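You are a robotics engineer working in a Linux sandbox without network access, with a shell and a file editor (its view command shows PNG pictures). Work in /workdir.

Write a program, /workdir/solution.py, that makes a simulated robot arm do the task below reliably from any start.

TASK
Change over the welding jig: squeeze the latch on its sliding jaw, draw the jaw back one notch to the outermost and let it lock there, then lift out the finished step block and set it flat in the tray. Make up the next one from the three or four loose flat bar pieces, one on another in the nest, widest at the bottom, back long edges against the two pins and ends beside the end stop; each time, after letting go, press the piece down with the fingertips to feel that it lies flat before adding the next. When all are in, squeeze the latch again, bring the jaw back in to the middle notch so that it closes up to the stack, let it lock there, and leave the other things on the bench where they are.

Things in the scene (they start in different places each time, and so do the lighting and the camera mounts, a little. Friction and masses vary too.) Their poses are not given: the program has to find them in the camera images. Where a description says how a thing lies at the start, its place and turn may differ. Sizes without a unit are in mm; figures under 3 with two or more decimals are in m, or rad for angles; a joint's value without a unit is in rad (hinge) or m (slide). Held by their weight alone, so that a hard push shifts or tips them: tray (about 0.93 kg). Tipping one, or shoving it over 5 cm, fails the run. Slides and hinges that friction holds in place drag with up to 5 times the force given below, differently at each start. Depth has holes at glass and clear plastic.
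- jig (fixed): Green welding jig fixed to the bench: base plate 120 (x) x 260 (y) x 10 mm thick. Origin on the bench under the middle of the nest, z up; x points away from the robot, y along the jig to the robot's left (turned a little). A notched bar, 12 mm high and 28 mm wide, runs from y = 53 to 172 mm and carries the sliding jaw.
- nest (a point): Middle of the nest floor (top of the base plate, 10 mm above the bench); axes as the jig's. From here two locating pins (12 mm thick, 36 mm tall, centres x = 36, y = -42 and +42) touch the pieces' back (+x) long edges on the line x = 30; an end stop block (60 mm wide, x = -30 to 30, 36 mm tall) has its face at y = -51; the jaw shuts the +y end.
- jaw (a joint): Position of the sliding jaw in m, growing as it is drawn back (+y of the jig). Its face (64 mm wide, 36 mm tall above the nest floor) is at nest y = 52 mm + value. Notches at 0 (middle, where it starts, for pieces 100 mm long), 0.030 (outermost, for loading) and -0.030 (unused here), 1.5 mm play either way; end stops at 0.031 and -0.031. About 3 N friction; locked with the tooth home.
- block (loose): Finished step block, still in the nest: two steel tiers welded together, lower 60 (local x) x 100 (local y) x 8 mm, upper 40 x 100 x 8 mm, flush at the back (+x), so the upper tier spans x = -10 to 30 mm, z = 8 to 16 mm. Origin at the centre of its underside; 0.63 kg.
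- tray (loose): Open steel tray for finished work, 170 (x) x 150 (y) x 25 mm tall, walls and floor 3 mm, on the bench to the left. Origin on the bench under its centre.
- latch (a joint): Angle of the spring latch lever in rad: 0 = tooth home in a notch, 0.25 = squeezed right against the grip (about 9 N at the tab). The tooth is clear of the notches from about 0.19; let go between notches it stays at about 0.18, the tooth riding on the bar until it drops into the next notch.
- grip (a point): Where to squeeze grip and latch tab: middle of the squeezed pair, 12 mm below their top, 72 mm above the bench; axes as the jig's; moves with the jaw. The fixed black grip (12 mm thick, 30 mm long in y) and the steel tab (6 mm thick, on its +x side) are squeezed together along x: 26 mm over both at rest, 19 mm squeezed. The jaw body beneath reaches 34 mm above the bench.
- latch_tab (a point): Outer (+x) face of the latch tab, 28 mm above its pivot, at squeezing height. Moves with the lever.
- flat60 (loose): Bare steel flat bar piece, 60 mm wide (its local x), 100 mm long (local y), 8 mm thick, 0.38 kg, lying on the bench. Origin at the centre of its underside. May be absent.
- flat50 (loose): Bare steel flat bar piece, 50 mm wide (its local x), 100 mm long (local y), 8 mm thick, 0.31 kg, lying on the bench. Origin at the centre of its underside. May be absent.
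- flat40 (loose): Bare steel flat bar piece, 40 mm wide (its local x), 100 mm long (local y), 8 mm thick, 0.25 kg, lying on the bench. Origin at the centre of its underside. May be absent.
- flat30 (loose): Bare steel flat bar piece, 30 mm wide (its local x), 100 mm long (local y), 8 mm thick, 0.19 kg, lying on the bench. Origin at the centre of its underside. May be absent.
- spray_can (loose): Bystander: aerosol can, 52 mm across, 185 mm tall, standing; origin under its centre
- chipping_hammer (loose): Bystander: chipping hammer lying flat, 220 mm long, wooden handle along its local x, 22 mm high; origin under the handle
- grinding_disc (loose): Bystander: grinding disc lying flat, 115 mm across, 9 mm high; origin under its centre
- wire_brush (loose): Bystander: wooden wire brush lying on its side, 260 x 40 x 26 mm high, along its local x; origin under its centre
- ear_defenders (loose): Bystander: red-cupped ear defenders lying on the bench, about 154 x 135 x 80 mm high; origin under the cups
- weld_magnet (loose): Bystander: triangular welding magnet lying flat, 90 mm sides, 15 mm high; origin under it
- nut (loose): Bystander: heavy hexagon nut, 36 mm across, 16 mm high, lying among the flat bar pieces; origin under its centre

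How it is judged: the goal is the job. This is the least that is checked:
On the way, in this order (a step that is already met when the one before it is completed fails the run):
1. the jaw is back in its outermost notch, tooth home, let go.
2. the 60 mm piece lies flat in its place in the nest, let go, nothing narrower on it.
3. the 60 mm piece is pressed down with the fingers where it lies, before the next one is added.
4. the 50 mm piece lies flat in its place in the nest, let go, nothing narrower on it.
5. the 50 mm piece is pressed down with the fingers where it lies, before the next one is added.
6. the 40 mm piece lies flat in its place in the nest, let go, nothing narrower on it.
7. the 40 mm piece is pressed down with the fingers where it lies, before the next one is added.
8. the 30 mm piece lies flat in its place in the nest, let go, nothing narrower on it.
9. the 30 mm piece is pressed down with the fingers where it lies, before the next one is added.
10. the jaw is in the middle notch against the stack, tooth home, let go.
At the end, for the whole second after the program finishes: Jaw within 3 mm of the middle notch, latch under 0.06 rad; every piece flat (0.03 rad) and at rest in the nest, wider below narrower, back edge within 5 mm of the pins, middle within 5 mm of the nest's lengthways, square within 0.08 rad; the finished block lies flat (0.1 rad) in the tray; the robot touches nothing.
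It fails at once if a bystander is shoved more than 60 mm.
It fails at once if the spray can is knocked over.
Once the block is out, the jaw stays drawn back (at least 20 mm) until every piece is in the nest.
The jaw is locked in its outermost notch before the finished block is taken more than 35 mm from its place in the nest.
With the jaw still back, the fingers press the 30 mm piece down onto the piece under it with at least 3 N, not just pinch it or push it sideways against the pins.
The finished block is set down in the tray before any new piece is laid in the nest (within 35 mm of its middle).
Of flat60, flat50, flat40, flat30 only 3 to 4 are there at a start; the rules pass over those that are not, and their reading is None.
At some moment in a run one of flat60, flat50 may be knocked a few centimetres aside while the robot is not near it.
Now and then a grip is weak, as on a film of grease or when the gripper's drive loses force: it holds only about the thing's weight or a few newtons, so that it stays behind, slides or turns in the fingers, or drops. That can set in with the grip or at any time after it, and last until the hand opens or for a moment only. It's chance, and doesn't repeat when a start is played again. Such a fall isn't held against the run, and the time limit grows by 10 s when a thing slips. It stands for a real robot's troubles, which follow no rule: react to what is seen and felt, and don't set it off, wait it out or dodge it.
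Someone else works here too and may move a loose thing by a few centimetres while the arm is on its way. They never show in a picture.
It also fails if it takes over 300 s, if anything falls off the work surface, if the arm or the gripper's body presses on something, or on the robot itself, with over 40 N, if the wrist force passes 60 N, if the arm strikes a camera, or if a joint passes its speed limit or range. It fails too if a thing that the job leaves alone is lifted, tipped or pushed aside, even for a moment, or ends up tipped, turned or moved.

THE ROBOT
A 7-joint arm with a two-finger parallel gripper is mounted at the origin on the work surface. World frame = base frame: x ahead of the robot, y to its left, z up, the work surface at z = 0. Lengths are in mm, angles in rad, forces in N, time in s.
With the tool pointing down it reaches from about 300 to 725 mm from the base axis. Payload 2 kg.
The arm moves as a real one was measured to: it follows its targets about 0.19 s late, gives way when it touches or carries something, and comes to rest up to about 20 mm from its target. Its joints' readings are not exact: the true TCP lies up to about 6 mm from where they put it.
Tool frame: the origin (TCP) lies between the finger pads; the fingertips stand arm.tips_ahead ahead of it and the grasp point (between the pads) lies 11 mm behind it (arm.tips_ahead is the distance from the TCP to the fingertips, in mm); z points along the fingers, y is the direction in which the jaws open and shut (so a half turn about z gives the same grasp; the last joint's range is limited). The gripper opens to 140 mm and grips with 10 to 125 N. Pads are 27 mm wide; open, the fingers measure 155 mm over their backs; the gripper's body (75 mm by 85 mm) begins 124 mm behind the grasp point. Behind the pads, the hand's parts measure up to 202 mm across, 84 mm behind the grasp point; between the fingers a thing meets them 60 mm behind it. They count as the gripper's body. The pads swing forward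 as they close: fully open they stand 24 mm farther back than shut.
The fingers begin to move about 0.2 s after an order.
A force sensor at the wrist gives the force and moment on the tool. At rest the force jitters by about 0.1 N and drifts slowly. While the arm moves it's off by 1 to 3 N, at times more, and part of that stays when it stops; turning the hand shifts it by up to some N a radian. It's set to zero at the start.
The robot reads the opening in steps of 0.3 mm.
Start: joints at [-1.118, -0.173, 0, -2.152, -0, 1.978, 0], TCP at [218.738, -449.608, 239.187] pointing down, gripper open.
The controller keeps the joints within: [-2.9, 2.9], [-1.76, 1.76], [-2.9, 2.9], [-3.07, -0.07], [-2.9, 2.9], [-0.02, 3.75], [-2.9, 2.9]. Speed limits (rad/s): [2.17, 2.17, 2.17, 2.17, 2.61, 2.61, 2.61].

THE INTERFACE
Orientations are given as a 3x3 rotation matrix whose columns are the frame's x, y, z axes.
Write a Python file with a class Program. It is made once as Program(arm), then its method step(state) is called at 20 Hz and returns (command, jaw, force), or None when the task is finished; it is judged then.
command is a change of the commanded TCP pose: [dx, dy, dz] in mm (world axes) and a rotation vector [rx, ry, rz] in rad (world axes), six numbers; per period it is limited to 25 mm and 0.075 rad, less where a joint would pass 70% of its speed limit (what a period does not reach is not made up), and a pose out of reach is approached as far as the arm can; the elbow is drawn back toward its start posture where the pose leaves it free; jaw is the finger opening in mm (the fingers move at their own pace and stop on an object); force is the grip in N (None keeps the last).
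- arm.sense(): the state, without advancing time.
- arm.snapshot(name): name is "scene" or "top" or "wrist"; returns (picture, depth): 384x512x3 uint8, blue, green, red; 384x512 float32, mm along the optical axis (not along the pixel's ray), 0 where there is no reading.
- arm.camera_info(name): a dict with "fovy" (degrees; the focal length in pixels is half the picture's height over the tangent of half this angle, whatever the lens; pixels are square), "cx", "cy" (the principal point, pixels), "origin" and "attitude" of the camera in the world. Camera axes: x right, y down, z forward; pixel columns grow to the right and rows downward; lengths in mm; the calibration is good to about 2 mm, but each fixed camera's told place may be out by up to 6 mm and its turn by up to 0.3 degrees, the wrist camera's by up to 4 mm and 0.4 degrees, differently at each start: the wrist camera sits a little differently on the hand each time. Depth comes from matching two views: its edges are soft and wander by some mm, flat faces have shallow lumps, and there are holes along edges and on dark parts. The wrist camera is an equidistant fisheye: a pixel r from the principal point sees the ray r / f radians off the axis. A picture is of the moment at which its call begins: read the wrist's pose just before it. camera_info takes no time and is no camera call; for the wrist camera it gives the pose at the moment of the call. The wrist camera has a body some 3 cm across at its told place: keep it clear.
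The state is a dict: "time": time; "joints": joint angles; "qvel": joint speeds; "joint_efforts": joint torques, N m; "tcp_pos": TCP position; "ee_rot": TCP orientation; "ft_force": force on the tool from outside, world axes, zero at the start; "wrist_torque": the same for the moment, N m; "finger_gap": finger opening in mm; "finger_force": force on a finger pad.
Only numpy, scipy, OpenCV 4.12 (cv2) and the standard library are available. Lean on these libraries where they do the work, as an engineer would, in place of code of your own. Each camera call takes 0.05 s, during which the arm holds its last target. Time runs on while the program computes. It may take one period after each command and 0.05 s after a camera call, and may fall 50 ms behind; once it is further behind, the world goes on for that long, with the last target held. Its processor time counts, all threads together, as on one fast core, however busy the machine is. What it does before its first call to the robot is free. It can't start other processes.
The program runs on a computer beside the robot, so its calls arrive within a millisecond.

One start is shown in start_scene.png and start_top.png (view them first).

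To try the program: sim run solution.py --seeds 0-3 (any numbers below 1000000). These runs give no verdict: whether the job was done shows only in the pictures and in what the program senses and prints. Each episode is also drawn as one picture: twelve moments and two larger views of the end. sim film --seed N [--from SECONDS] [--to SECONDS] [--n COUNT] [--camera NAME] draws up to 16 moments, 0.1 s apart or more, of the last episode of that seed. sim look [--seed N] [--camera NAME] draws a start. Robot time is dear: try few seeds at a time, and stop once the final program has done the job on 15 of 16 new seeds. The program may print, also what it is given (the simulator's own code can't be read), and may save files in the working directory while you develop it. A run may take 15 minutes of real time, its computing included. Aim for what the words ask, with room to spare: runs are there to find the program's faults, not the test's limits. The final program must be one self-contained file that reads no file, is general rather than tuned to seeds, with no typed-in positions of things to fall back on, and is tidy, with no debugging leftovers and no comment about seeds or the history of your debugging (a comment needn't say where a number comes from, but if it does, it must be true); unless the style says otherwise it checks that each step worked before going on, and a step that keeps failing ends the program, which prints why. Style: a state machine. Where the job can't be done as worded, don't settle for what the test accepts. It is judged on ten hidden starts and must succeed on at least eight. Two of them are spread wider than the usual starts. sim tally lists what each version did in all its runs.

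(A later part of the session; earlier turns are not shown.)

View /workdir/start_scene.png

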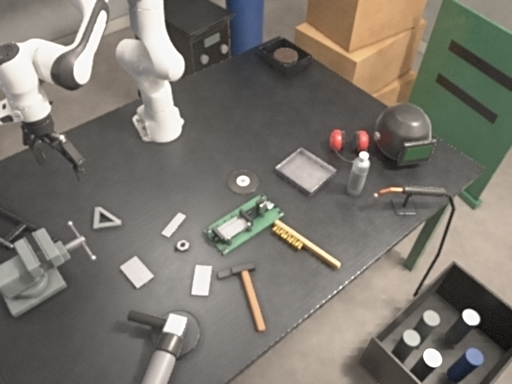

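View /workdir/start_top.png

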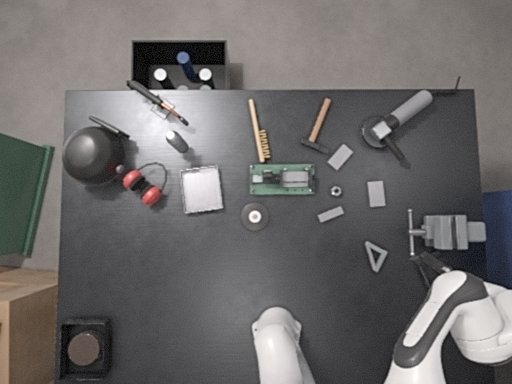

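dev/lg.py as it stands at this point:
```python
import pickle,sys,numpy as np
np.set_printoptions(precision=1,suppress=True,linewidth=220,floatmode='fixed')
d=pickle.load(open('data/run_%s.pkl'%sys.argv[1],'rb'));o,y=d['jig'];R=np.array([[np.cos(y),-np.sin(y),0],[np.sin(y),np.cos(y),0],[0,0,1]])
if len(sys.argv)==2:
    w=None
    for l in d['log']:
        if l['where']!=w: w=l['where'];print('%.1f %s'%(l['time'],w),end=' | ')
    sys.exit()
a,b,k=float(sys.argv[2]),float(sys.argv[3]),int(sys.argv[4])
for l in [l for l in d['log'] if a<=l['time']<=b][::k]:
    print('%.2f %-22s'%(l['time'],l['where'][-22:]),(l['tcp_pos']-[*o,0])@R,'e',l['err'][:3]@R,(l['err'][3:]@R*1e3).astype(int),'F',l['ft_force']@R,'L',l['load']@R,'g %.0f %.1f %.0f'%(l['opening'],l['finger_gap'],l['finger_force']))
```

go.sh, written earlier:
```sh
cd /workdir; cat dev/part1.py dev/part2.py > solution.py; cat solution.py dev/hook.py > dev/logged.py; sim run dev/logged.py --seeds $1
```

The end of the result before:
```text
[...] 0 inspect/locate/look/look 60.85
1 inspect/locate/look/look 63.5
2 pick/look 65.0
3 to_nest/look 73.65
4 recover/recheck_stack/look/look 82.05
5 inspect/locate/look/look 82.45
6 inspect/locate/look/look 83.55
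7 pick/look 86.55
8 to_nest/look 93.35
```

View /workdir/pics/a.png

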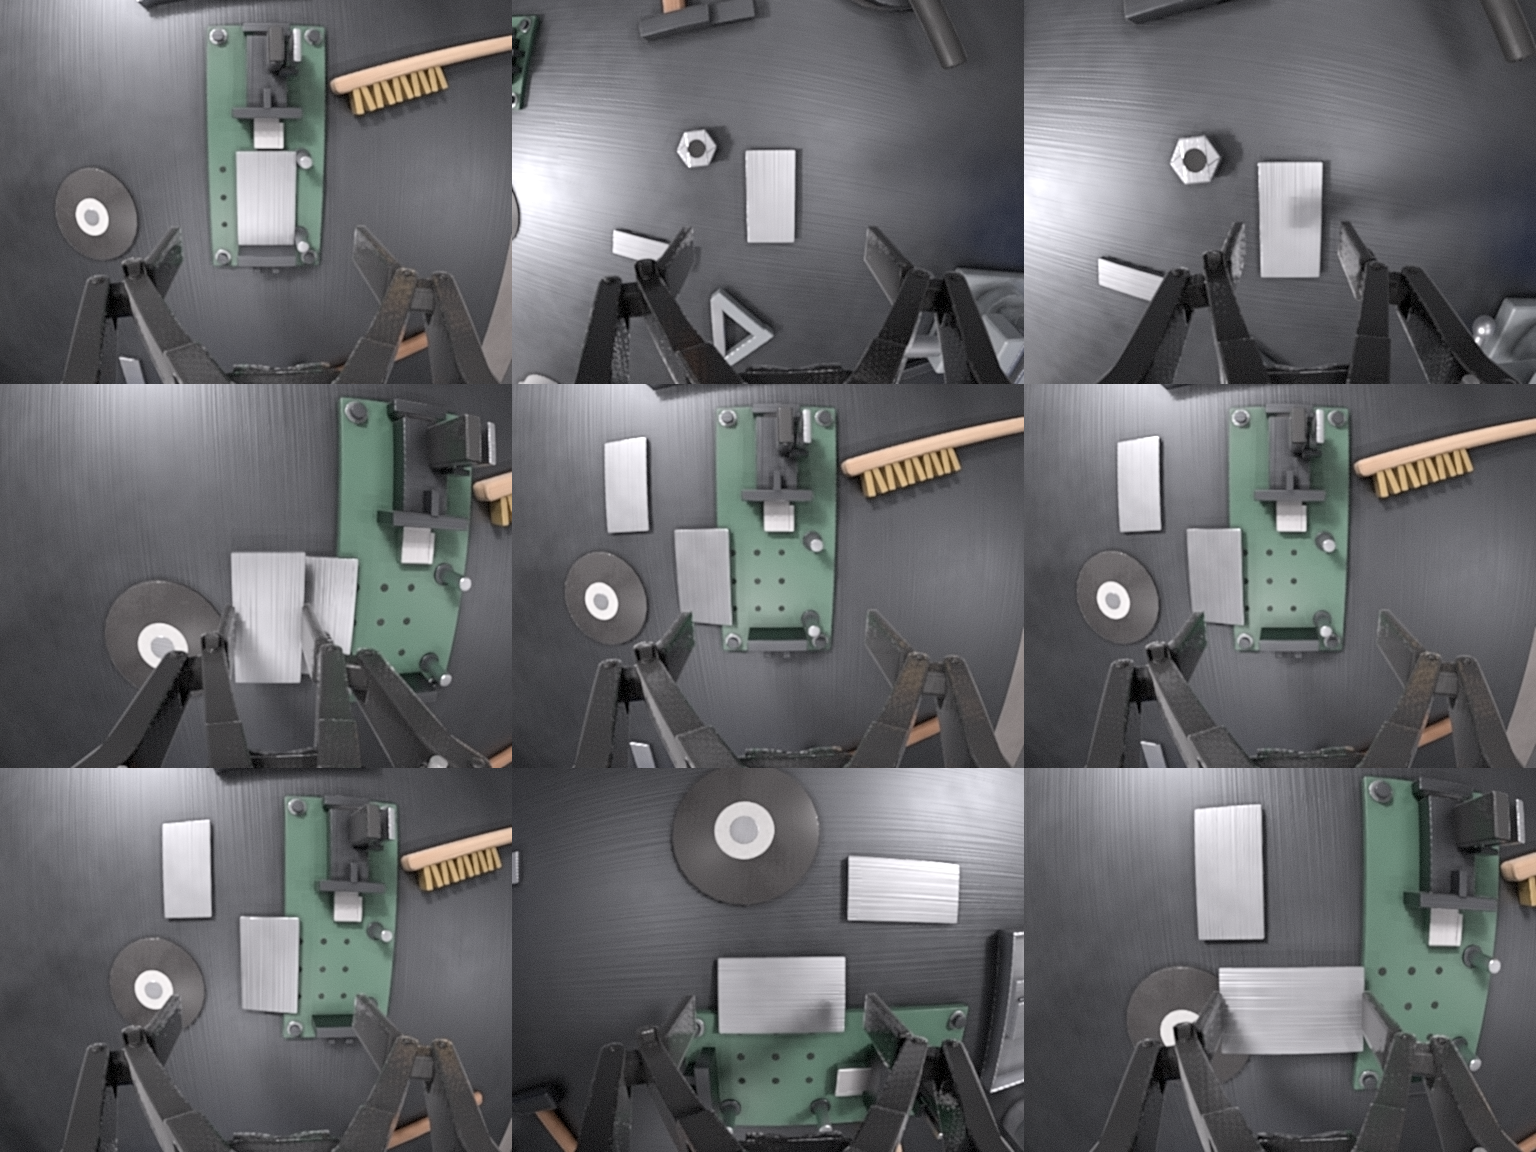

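```bash
cd /workdir; python3 dev/lg.py 600_53 133.7 144.8 3;python3 dev/lg.py 600_53 127 132 3
```

```bash
cd /workdir; bash dev/go.sh 1-4
```

```text
133.70 to_nest/glide          [-116.1   12.1   38.4] e [ 1.1 -0.1  2.6] [ 3 -4  0] F [ 1.6 -0.4 -3.0] L [0.0 0.0 0.0] g 0 46.2 60
133.90 to_nest/glide          [-115.6   11.8   38.8] e [0.6 0.2 2.3] [ 2 -3  0] F [ 1.4 -0.0 -3.0] L [0.0 0.0 0.0] g 0 46.2 60
134.05 to_nest/glide          [-112.8   10.5   40.1] e [4.7 1.4 1.1] [ 2 -2  1] F [ 0.4 -0.2 -3.1] L [0.0 0.0 0.0] g 0 46.2 60
134.20 to_nest/glide          [-102.3    8.5   41.2] e [10.4  3.1  0.3] [ 4 -2  2] F [ 1.0 -0.3 -2.9] L [0.0 0.0 0.0] g 0 46.2 60
134.35 to_nest/glide          [-84.4   6.9  40.6] e [9.9 4.3 0.9] [ 7 -2  2] F [ 1.2 -0.7 -3.5] L [0.0 0.0 0.0] g 0 46.2 60
134.50 to_nest/glide          [-66.2   5.6  38.4] e [9.0 5.1 3.1] [10 -3  2] F [ 1.1  0.0 -3.0] L [0.0 0.0 0.0] g 0 46.2 60
134.65 to_nest/glide          [-48.9   5.2  37.1] e [9.0 5.1 4.4] [12 -5  2] F [ 2.2 -0.3 -3.1] L [0.0 0.0 0.0] g 0 46.2 60
134.80 to_nest/glide          [-32.1   4.9  37.3] e [9.6 5.0 4.2] [12 -5  2] F [ 1.9 -0.3 -2.7] L [0.0 0.0 0.0] g 0 46.2 60
134.95 to_nest/glide          [-18.7   4.7  37.1] e [6.5 4.9 4.5] [12 -4  2] F [ 2.2  0.2 -2.7] L [0.0 0.0 0.0] g 0 46.2 60
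135.10 to_nest/glide          [-12.2   4.6  35.3] e [2.1 3.7 5.4] [11 -4  2] F [ 2.1 -0.0 -3.2] L [0.0 0.0 0.0] g 0 46.2 60
135.25 to_nest/glide          [-10.2   2.3  33.4] e [2.9 2.2 4.6] [10 -5  1] F [ 1.4 -0.2 -3.1] L [0.0 0.0 0.0] g 0 46.2 60
135.40 to_nest/settle/wait    [-8.1 -1.1 32.5] e [5.5 4.2 3.9] [10 -6  2] F [ 1.6 -0.3 -2.8] L [0.0 0.0 0.0] g 0 46.2 60
135.55 to_nest/settle/wait    [-4.0 -2.0 31.7] e [5.0 4.6 3.8] [ 9 -5  2] F [ 1.5 -0.6 -3.0] L [0.0 0.0 0.0] g 0 46.2 60
135.70 to_nest/settle         [-1.4  0.2 30.7] e [2.4 2.4 4.8] [ 8 -5  0] F [ 2.0 -0.3 -3.1] L [0.0 0.0 0.0] g 0 46.2 60
135.85 to_nest/settle         [-0.7  1.1 31.1] e [1.7 1.5 4.4] [ 6 -5  0] F [ 1.5 -0.5 -2.8] L [0.0 0.0 0.0] g 0 46.2 60
136.00 to_nest/settle         [ 0.1  1.2 31.8] e [0.9 1.5 3.7] [ 4 -5  0] F [ 1.6 -0.5 -3.0] L [0.0 0.0 0.0] g 0 46.2 60
136.15 to_nest/settle         [ 0.3  2.5 32.1] e [0.7 0.1 3.4] [ 2 -4  0] F [ 1.5 -0.4 -3.0] L [0.0 0.0 0.0] g 0 46.2 60
136.30 to_nest/settle         [ 0.4  3.4 32.5] e [ 0.6 -0.8  3.0] [ 1 -4  0] F [ 1.5 -0.1 -2.9] L [0.0 0.0 0.0] g 0 46.2 60
136.45 to_nest/settle         [ 0.9  3.1 33.4] e [ 0.1 -0.5  2.1] [ 0 -2  0] F [ 1.6 -0.2 -2.8] L [0.0 0.0 0.0] g 0 46.2 60
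136.60 to_nest/settle         [ 1.3  2.5 34.3] e [-0.3  0.1  1.2] [ 0 -1  1] F [ 1.4 -0.3 -2.9] L [0.0 0.0 0.0] g 0 46.2 60
136.75 to_nest/feel           [ 1.3  2.7 34.6] e [-0.3 -0.1  0.9] [ 0 -1  0] F [ 1.5 -0.2 -2.9] L [0.0 0.0 0.0] g 0 46.2 60
136.90 to_nest/feel           [ 1.3  2.7 34.6] e [-0.3 -1.0  0.9] [ 0 -1  0] F [ 1.6 -0.2 -2.7] L [0.0 0.0 0.0] g 0 46.2 60
137.05 to_nest/feel           [ 0.7  1.1 34.0] e [ 0.3 -0.7  1.5] [ 0 -2  2] F [ 1.3 -0.3 -2.9] L [0.0 0.0 0.0] g 0 46.2 60
137.20 to_nest/feel           [-0.1 -1.4 33.1] e [1.1 0.5 2.4] [ 0 -5  3] F [ 1.8 -0.2 -2.7] L [0.0 0.0 0.0] g 0 46.2 60
137.35 to_nest/feel           [-0.4 -3.0 32.7] e [1.4 0.7 2.8] [ 0 -5  3] F [ 1.1  0.3 -2.8] L [0.0 0.0 0.0] g 0 46.2 60
137.50 to_nest/feel           [-0.4 -3.0 32.7] e [ 1.4 -0.6  2.8] [ 0 -6  2] F [ 1.5  0.6 -2.8] L [0.0 0.0 0.0] g 0 46.2 60
137.65 to_nest/feel           [-0.5 -3.1 32.7] e [ 1.5 -1.9  2.9] [ 0 -6  2] F [ 1.4  1.6 -2.5] L [0.0 0.0 0.0] g 0 46.2 60
137.80 to_nest/glide          [-0.5 -3.2 32.6] e [1.5 0.0 2.9] [ 0 -6  1] F [ 1.4  2.6 -2.3] L [0.0 0.0 0.0] g 0 46.2 60
137.95 to_nest/glide          [-0.0 -3.0 33.6] e [ 1.0 -0.1  1.9] [-1 -4  1] F [ 1.6  0.1 -2.8] L [0.0 0.0 0.0] g 0 46.2 60
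138.10 to_nest/feel           [ 1.0 -2.8 35.8] e [-0.0  0.5 -0.3] [-2 -1  1] F [ 1.7 -0.3 -2.8] L [0.0 0.0 0.0] g 0 46.2 60
138.25 to_nest/feel           [ 1.4 -2.7 36.1] e [ 0.5  0.6 -0.6] [-2  0  1] F [ 1.7 -0.2 -2.9] L [0.0 0.0 0.0] g 0 46.2 60
138.40 to_nest/feel           [ 1.3 -3.0 35.9] e [ 1.9  0.8 -0.4] [-1  0  0] F [ 1.6  0.7 -2.8] L [0.0 0.0 0.0] g 0 46.2 60
138.55 to_nest/feel           [ 1.9 -3.0 35.0] e [2.7 0.8 0.6] [ 0 -1 -1] F [ 1.4  0.4 -2.9] L [0.0 0.0 0.0] g 0 46.2 60
138.70 to_nest/feel           [ 3.3 -2.9 33.7] e [2.7 0.8 1.8] [ 1 -2 -1] F [ 1.4 -0.1 -2.6] L [0.0 0.0 0.0] g 0 46.2 60
138.85 to_nest/feel           [ 5.0 -2.8 32.9] e [2.3 0.6 2.6] [ 1 -3 -1] F [ 1.3 -0.3 -2.6] L [0.0 0.0 0.0] g 0 46.2 60
139.00 to_nest/feel           [ 5.0 -3.0 32.6] e [3.6 0.8 2.9] [ 2 -6 -1] F [ 0.6  0.2 -2.8] L [0.0 0.0 0.0] g 0 46.2 60
139.15 to_nest/feel           [ 5.1 -3.0 32.6] e [4.9 0.8 2.9] [ 2 -8 -1] F [-0.2  0.2 -2.6] L [0.0 0.0 0.0] g 0 46.2 60
139.30 to_nest/feel           [ 5.2 -3.0 32.6] e [-0.0  0.9  2.9] [  2 -11  -1] F [-1.0  0.5 -2.2] L [ 1.5 -0.0  0.0] g 0 46.2 60
139.45 to_nest/feel           [ 5.4 -3.0 32.6] e [-0.2  0.8  3.0] [  1 -12   0] F [-1.8 -0.6 -2.3] L [ 1.5 -0.0  0.0] g 0 46.2 60
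139.60 to_nest/feel           [ 5.3 -2.9 31.6] e [-0.1  0.7  2.5] [ 0 -7  0] F [-1.6 -0.6 -2.0] L [ 1.5 -0.0  0.0] g 0 46.2 60
139.75 to_nest/feel           [ 5.2 -2.8 30.1] e [0.0 0.6 2.7] [ 0 -3  0] F [-0.4 -0.1 -2.5] L [ 1.5 -0.0  0.0] g 0 46.2 60
139.90 to_nest/feel           [ 5.1 -2.8 29.6] e [0.1 0.6 1.8] [ 0 -2  0] F [-0.2 -0.2 -2.5] L [ 1.5 -0.0  0.0] g 0 46.2 60
140.05 to_nest/feel           [ 5.1 -2.8 29.3] e [0.1 0.6 0.8] [ 0 -2  1] F [ 0.2 -0.1 -2.5] L [ 1.5 -0.0  0.0] g 0 46.2 60
140.20 to_nest/feel           [ 5.0 -2.8 28.6] e [0.2 0.7 0.2] [0 0 1] F [ 1.0 -0.3 -2.6] L [ 1.5 -0.0  0.0] g 0 46.2 60
140.35 to_nest/feel           [ 5.0 -2.9 27.7] e [ 0.2  0.7 -0.3] [0 0 1] F [0.2 0.1 0.2] L [ 1.5 -0.0  0.0] g 0 46.2 60
140.50 to_nest/feel           [ 5.0 -2.9 27.7] e [ 0.2  0.7 -1.6] [0 0 1] F [0.2 0.1 0.5] L [ 1.5 -0.0  0.0] g 0 46.2 60
140.65 to_nest/let_go/wait    [ 5.0 -2.9 27.6] e [0.3 0.7 0.0] [0 0 1] F [-0.1 -0.1  2.3] L [0.0 0.0 0.0] g 0 46.2 60
140.80 st/let_go/release/wait [ 5.0 -2.8 27.7] e [ 0.2  0.6 -0.1] [0 0 1] F [ 0.4 -0.7  0.5] L [0.0 0.0 0.0] g 64 46.2 60
140.95 st/let_go/release/wait [ 5.0 -2.8 27.7] e [ 0.2  0.6 -0.1] [0 0 1] F [ 0.3 -0.7  0.2] L [0.0 0.0 0.0] g 64 46.2 60
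141.10 st/let_go/release/wait [ 5.5 -2.4 28.2] e [-0.3  0.2 -0.6] [0 1 0] F [ 1.4 -0.4  0.4] L [0.0 0.0 0.0] g 64 63.6 0
141.25 st/let_go/release/wait [ 6.7 -1.7 29.1] e [-1.5 -0.5 -1.5] [0 3 0] F [ 1.6 -0.1  0.1] L [0.0 0.0 0.0] g 64 63.9 0
141.40 press/glide            [ 6.9 -1.6 29.3] e [-1.7 -0.6 -1.7] [0 3 0] F [ 1.5 -0.1  0.1] L [0.0 0.0 0.0] g 64 63.9 0
141.55 press/glide            [ 5.7 -1.9 30.8] e [-0.5 -0.2  0.2] [0 0 0] F [ 1.8 -0.3 -0.2] L [0.0 0.0 0.0] g 64 63.9 0
141.70 press/wait             [ 4.8 -2.6 36.3] e [0.4 1.2 4.3] [ 2 -2 -1] F [ 1.6 -0.4 -0.3] L [0.0 0.0 0.0] g 0 63.9 0
141.85 press/wait             [ 4.9 -2.4 42.0] e [0.1 2.4 0.6] [ 2 -2  0] F [ 1.8 -0.2  0.6] L [0.0 0.0 0.0] g 0 63.9 0
142.00 press/wait             [ 4.8 -0.9 43.8] e [ 0.2  0.9 -1.2] [ 1 -1  0] F [ 1.6 -0.0  0.2] L [0.0 0.0 0.0] g 0 29.0 0
142.15 press/wait             [ 4.7  0.3 43.8] e [ 0.3 -0.3 -1.3] [ 1 -1  0] F [ 1.8 -0.1  0.4] L [0.0 0.0 0.0] g 0 0.0 0
142.30 press/feel             [ 4.6  0.3 43.8] e [ 0.4 -0.3 -1.2] [ 1 -1  0] F [ 1.7 -0.2  0.2] L [0.0 0.0 0.0] g 0 0.0 0
142.45 press/feel             [ 4.4  0.3 43.0] e [ 0.6 -0.3 -1.7] [ 1 -2  0] F [ 1.5 -0.3  0.2] L [0.0 0.0 0.0] g 0 0.0 0
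142.60 press/feel             [ 3.5  0.1 40.2] e [ 1.5 -0.1 -0.6] [ 1 -4  0] F [1.7 0.2 0.2] L [0.0 0.0 0.0] g 0 0.0 0
142.75 press/feel             [ 3.0 -0.1 37.1] e [2.0 0.1 0.7] [ 1 -4  0] F [ 1.5 -0.2  0.1] L [0.0 0.0 0.0] g 0 0.0 0
142.90 press/feel             [ 3.3 -0.4 35.3] e [1.7 0.4 0.6] [ 1 -4  0] F [ 1.5 -0.3  1.2] L [0.0 0.0 0.0] g 0 0.0 1
143.05 press/lean             [ 3.2 -0.3 35.2] e [1.8 0.3 0.1] [ 1 -4  0] F [ 0.7 -0.4  4.6] L [-0.3 -0.1 -7.5] g 0 -0.0 2
143.20 press/lean             [ 3.1 -0.4 35.1] e [1.9 0.4 0.2] [ 1 -5  0] F [ 1.3 -0.2  7.3] L [-0.3 -0.1 -8.3] g 0 -0.0 4
143.35 press/lean             [ 3.0 -0.4 35.0] e [2.0 0.4 0.2] [ 1 -5  0] F [ 1.6 -0.2  8.0] L [-0.3 -0.2 -8.7] g 0 -0.0 4
143.50 press/lean             [ 3.0 -0.4 35.0] e [2.0 0.4 0.2] [ 1 -5  0] F [ 1.6 -0.1  8.2] L [-0.3 -0.2 -9.0] g 0 -0.0 4
143.65 press/lean             [ 3.0 -0.4 35.0] e [2.0 0.4 0.2] [ 1 -5  0] F [ 1.7 -0.0  8.3] L [-0.2 -0.2 -9.2] g 0 -0.0 4
143.80 press/lean             [ 3.0 -0.4 35.0] e [2.0 0.4 0.2] [ 1 -5  0] F [1.6 0.0 8.5] L [-0.1 -0.2 -9.3] g 0 -0.0 4
143.95 press/lean             [ 3.0 -0.4 35.0] e [2.0 0.4 0.3] [ 1 -5  0] F [ 1.6 -0.0  8.6] L [-0.1 -0.2 -9.4] g 0 -0.0 4
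144.10 press/lean             [ 3.0 -0.4 35.0] e [2.0 0.4 0.3] [ 1 -5  0] F [ 1.6 -0.0  8.6] L [-0.1 -0.2 -9.5] g 0 -0.0 4
144.25 press/glide            [ 3.1 -0.3 35.1] e [1.9 0.3 0.2] [ 1 -5  0] F [ 1.6 -0.4  7.1] L [0.0 0.0 0.0] g 0 -0.0 4
144.40 press/glide            [ 3.3 -0.2 35.6] e [1.7 0.2 2.0] [ 1 -4  0] F [ 1.5 -0.1 -0.1] L [0.0 0.0 0.0] g 0 -0.0 0
144.55 ct/locate/travel/glide [ 4.0  0.3 38.5] e [ 1.0 -0.3  6.1] [ 0 -4  0] F [ 1.1 -0.0 -0.4] L [0.0 0.0 0.0] g 120 -0.0 0
144.70 ct/locate/travel/glide [ 4.4  0.3 45.4] e [ 0.6 -0.3  3.9] [ 0 -4  0] F [ 1.4 -0.5 -0.1] L [0.0 0.0 0.0] g 120 -0.0 0
127.00 pick/settle            [-160.8  104.8   45.7] e [0.1 0.6 1.3] [ 1 -2  0] F [ 1.5 -0.5  0.2] L [0.0 0.0 0.0] g 68 68.1 0
127.20 pick/reach_down/glide  [-159.8  105.7   47.9] e [-0.9 -0.3 -1.0] [0 1 0] F [ 1.5 -0.3  0.5] L [0.0 0.0 0.0] g 68 68.1 0
127.35 pick/reach_down/glide  [-161.3  104.8   46.5] e [ 0.6  0.6 -1.8] [ 1 -1  0] F [ 1.8 -0.4  0.7] L [0.0 0.0 0.0] g 68 68.1 0
127.50 pick/reach_down/glide  [-162.6  103.6   41.4] e [ 1.9  1.8 -3.2] [ 2 -4  0] F [ 1.6 -0.8  0.6] L [0.0 0.0 0.0] g 68 68.1 0
127.65 pick/reach_down/glide  [-162.7  103.3   32.9] e [ 2.0  2.1 -1.3] [ 2 -5  0] F [ 1.6 -0.2  0.5] L [0.0 0.0 0.0] g 68 68.1 0
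127.80 pick/reach_down/glide  [-162.8  103.6   24.6] e [2.1 1.8 0.4] [ 3 -7  0] F [ 1.6 -0.5  0.2] L [0.0 0.0 0.0] g 68 68.1 0
127.95 pick/reach_down/glide  [-162.7  103.9   18.3] e [2.0 1.5 0.2] [ 2 -7  0] F [ 1.9  0.0 -0.2] L [0.0 0.0 0.0] g 68 68.1 0
128.10 pick/reach_down/wait   [-162.7  103.8   13.1] e [ 2.0  1.5 -0.4] [ 2 -7  0] F [1.6 0.2 0.3] L [0.0 0.0 0.0] g 68 68.1 0
128.25 pick/reach_down/feel   [-162.8  103.8   10.1] e [2.0 1.5 1.9] [ 3 -7  0] F [ 1.6 -0.5  0.1] L [0.0 0.0 0.0] g 68 68.1 0
128.40 pick/reach_down/feel   [-162.1  104.3    9.8] e [1.4 1.1 1.7] [ 2 -5  0] F [ 1.8 -0.3  0.4] L [0.0 0.0 0.0] g 68 68.1 0
128.55 pick/reach_down/feel   [-161.8  104.6    9.9] e [1.1 0.8 0.2] [ 2 -4  0] F [ 1.7 -0.2  0.4] L [0.0 0.0 0.0] g 68 68.1 0
128.70 pick/reach_down/feel   [-161.7  104.5    9.5] e [ 1.0  0.9 -0.7] [ 2 -4  0] F [ 1.8 -0.3  0.5] L [0.0 0.0 0.0] g 68 68.1 0
128.85 pick/reach_down/feel   [-161.9  104.2    7.7] e [ 1.2  1.1 -0.3] [ 2 -4  0] F [ 1.7 -0.4  0.5] L [0.0 0.0 0.0] g 68 68.1 0
129.00 pick/reach_down/feel   [-162.1  104.2    5.6] e [1.4 1.2 0.5] [ 2 -4  0] F [ 1.7 -0.5  0.3] L [0.0 0.0 0.0] g 68 68.1 0
129.15 pick/reach_down/glide  [-162.0  104.2    4.9] e [1.3 1.1 0.0] [ 2 -4  0] F [-0.6 -1.0  4.9] L [0.0 0.0 0.0] g 68 68.1 2
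129.30 pick/reach_down/glide  [-162.0  104.2    5.0] e [1.3 1.1 0.2] [ 2 -4  0] F [-0.1 -1.2  3.9] L [0.0 0.0 0.0] g 68 68.1 2
129.45 pick/reach_down/glide  [-162.1  104.2    5.0] e [1.4 1.1 1.8] [ 2 -4  0] F [ 1.5 -0.4  1.0] L [0.0 0.0 0.0] g 68 68.1 0
129.60 reach_down/settle/wait [-162.3  104.3    5.1] e [1.6 1.1 3.4] [ 2 -4  0] F [ 1.7 -0.1  0.1] L [0.0 0.0 0.0] g 68 68.1 0
129.75 pick/reach_down/settle [-162.4  104.6    6.1] e [1.6 0.7 2.6] [ 2 -4  0] F [ 1.8 -0.2  0.2] L [0.0 0.0 0.0] g 68 68.1 0
129.90 pick/reach_down/settle [-161.8  104.9    7.7] e [1.0 0.4 1.0] [ 2 -2 -1] F [ 1.8 -0.3 -0.0] L [0.0 0.0 0.0] g 68 68.1 0
130.05 pick/reach_down/settle [-161.3  104.9    8.4] e [0.6 0.5 0.3] [1 0 0] F [ 1.6 -0.4  0.0] L [0.0 0.0 0.0] g 68 68.1 0
130.20 pick/squeeze           [-161.2  104.8    8.4] e [0.5 0.6 0.3] [1 0 0] F [ 1.6 -0.3  0.2] L [0.0 0.0 0.0] g 59 68.1 0
130.35 pick/squeeze           [-161.2  104.8    8.4] e [0.5 0.6 0.3] [1 0 0] F [ 1.7 -0.3 -0.1] L [0.0 0.0 0.0] g 50 65.2 0
130.50 pick/squeeze           [-161.3  104.8    8.4] e [0.5 0.5 0.3] [2 0 0] F [ 1.6 -0.3  0.1] L [0.0 0.0 0.0] g 41 56.2 0
130.65 pick/squeeze/wait      [-161.1  104.9    9.0] e [ 0.4  0.5 -0.3] [1 0 0] F [ 1.8 -0.2 -2.0] L [0.0 0.0 0.0] g 38 48.0 30
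130.80 pick/squeeze/wait      [-161.2  104.9    9.1] e [ 0.5  0.5 -0.4] [2 0 0] F [ 1.6 -0.3 -0.3] L [0.0 0.0 0.0] g 0 46.2 60
130.95 pick/squeeze/wait      [-161.2  104.9    9.1] e [ 0.4  0.5 -0.4] [2 0 0] F [ 1.6 -0.2 -0.1] L [0.0 0.0 0.0] g 0 46.2 60
131.10 pick/squeeze/wait      [-161.2  104.9    9.1] e [ 0.5  0.4 -0.4] [ 2  0 -1] F [ 1.5 -0.3  0.0] L [0.0 0.0 0.0] g 0 46.2 60
131.25 /carry_to_height/glide [-161.2  104.9    9.1] e [0.0 0.0 0.0] [ 2  0 -1] F [ 1.6 -0.2  0.1] L [0.0 0.0 0.0] g 0 46.2 60
131.40 /carry_to_height/glide [-161.2  104.9    9.1] e [0.0 0.0 0.0] [2 0 0] F [ 2.1  0.2 -0.6] L [0.0 0.0 0.0] g 0 46.2 60
131.55 /carry_to_height/glide [-163.1  103.5    9.5] e [2.0 1.4 6.6] [ 5 -6  0] F [ 1.7 -0.3 -3.4] L [0.0 0.0 0.0] g 0 46.2 60
131.70 /carry_to_height/glide [-165.1  101.8   15.0] e [ 3.9  3.1 11.9] [  9 -14   1] F [ 1.8 -0.1 -3.5] L [0.0 0.0 0.0] g 0 46.2 60
131.85 to_nest/carry/wait     [-163.8  101.9   27.1] e [ 2.6  3.0 10.4] [  9 -12   1] F [ 1.7 -0.3 -3.3] L [0.0 0.0 0.0] g 0 46.2 60
132.00 to_nest/carry/glide    [-163.1  102.3   36.6] e [1.9 2.6 4.4] [ 8 -8  1] F [ 1.9 -0.2 -2.5] L [0.0 0.0 0.0] g 0 46.2 60
```

```text
seed 1: ran (143.52 s, 0.22 s of it while the program computed)
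  peaks (forces smoothed over 0.04 s; joint_speed as a share of its limit): {'wrist_N': 12.51, 'joint_speed': 0.46}; upsets: ['flat50 knocked at 46.8 s']
  printed:
    [  2.1 s] bars found: [60, 50, 30]
    [ 19.4 s] jaw at 29.9 mm, latch home
    [ 36.6 s] the block lies flat in the tray
    [ 61.1 s] flat60 pressed with 8.8 N, -0.8 mm from its flat height
    [ 62.2 s] flat60 is in: -0.2 mm from the pins, -2.4 mm along, 0.002 rad askew
    [ 76.5 s] flat50, to_nest: the part sits badly in the fingers (-35 mm off centre, 0.02 rad)
    [106.6 s] flat50 pressed with 9.0 N, -0.5 mm from its flat height
    [107.6 s] flat50 is in: 0.1 mm from the pins, -3.4 mm along, 0.012 rad askew
    [129.9 s] flat30 pressed with 8.9 N, -0.7 mm from its flat height
    [130.9 s] flat30 is in: 0.5 mm from the pins, -3.3 mm along, -0.009 rad askew
    [141.8 s] jaw at -0.3 mm, latch home
    [142.1 s] done
    /workdir/data/run_516_118.pkl [-0.5 -3.6 -0. ] [ 0.0026 -0.0024  0.    ]
seed 2: ran (143.42 s, 0.23 s of it while the program computed)
  peaks (forces smoothed over 0.04 s; joint_speed as a share of its limit): {'wrist_N': 12.49, 'joint_speed': 0.6}; upsets: ['flat60 was moved 19 mm at 3.6 s', 'flat50 knocked at 60.3 s']
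  printed:
    [  2.2 s] bars found: [60, 50, 40, 30]
    [ 18.6 s] jaw at 30.4 mm, latch home
    [ 35.7 s] the block lies flat in the tray
    [ 60.0 s] flat60 pressed with 9.0 N, -0.6 mm from its flat height
    [ 61.0 s] flat60 is in: -0.9 mm from the pins, -2.3 mm along, -0.009 rad askew
    [ 82.6 s] flat50 pressed with 8.8 N, -0.7 mm from its flat height
    [ 83.7 s] flat50 is in: -0.3 mm from the pins, -2.7 mm along, 0.005 rad askew
    [105.8 s] flat40 pressed with 9.0 N, -0.7 mm from its flat height
    [107.2 s] flat40 is in: -0.4 mm from the pins, -2.3 mm along, 0.004 rad askew
    [130.0 s] flat30 pressed with 9.0 N, -0.5 mm from its flat height
    [130.9 s] flat30 is in: -0.2 mm from the pins, -2.6 mm along, 0.013 rad askew
    [141.7 s] jaw at -0.7 mm, latch home
    [142.1 s] done
    /workdir/data/run_470_-92.pkl [-2.9 -1.3  0. ] [-0.002  -0.0005  0.    ]
seed 3: ran (217.17 s, 0.32 s of it while the program computed)
  peaks (forces smoothed over 0.04 s; joint_speed as a share of its limit): {'wrist_N': 9.65, 'joint_speed': 0.53}; upsets: ['flat60 was moved 25 mm at 0.9 s', 'flat60 knocked at 64.6 s']
  printed:
    [  2.4 s] bars found: [60, 40, 30]
    [ 18.6 s] jaw at 29.9 mm, latch home
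    [ 36.6 s] the block lies flat in the tray
    [ 62.4 s] flat60 pressed with 8.8 N, -0.9 mm from its flat height
    [ 63.4 s] flat60 is in: -1.1 mm from the pins, -0.4 mm along, 0.002 rad askew
    [ 71.9 s] flat40, to_nest: the part slipped out of the fingers
    [ 96.3 s] flat60 pressed with 9.0 N, -0.8 mm from its flat height
    [ 97.3 s] flat60 is in: -1.0 mm from the pins, -0.8 mm along, 0.009 rad askew
    [119.4 s] flat40 pressed with 8.9 N, -0.7 mm from its flat height
    [120.4 s] flat40 is in: -0.8 mm from the pins, -2.3 mm along, 0.006 rad askew
    [128.3 s] flat30, to_nest: the part slipped out of the fingers
    [141.3 s] flat30, to_nest: the stack has shifted
    [158.2 s] flat30, to_nest: the stack has shifted
    [176.4 s] flat30, to_nest: the stack has shifted
    [204.0 s] flat30 pressed with 8.9 N, -0.6 mm from its flat height
    [205.0 s] flat30 is in: -0.5 mm from the pins, -2.1 mm along, -0.000 rad askew
    [215.4 s] jaw at -0.1 mm, latch home
    [215.7 s] done
    /workdir/data/run_641_-81.pkl [ 0.6 -1.1  0. ] [ 0.0041 -0.0024  0.    ]
seed 4: ran (143.12 s, 0.27 s of it while the program computed)
  peaks (forces smoothed over 0.04 s; joint_speed as a share of its limit): {'wrist_N': 8.68, 'joint_speed': 0.54}
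  printed:
    [  2.5 s] bars found: [60, 50, 40, 30]
    [ 18.3 s] jaw at 30.5 mm, latch home
    [ 34.6 s] the block lies flat in the tray
    [ 60.8 s] flat60 pressed with 8.8 N, -0.7 mm from its flat height
    [ 61.9 s] flat60 is in: -0.9 mm from the pins, -1.7 mm along, 0.014 rad askew
    [ 84.4 s] flat50 pressed with 8.8 N, -0.9 mm from its flat height
    [ 85.5 s] flat50 is in: -0.4 mm from the pins, -2.3 mm along, 0.002 rad askew
    [106.2 s] flat40 pressed with 9.0 N, -0.8 mm from its flat height
    [107.2 s] flat40 is in: -0.2 mm from the pins, -2.5 mm along, 0.004 rad askew
    [130.3 s] flat30 pressed with 9.0 N, -0.7 mm from its flat height
    [131.3 s] flat30 is in: -0.2 mm from the pins, -2.3 mm along, -0.002 rad askew
    [141.3 s] jaw at 0.4 mm, latch home
    [141.7 s] done
    /workdir/data/run_466_50.pkl [ 1.5 -1.3  0. ] [ 0.0024 -0.0027  0.    ]
seed 1 drawn, picture: /workdir/pics/film_15_1.png
seed 2 drawn, picture: /workdir/pics/film_15_2.png
seed 3 drawn, picture: /workdir/pics/film_15_3.png
seed 4 drawn, picture: /workdir/pics/film_15_4.png
4 run
```

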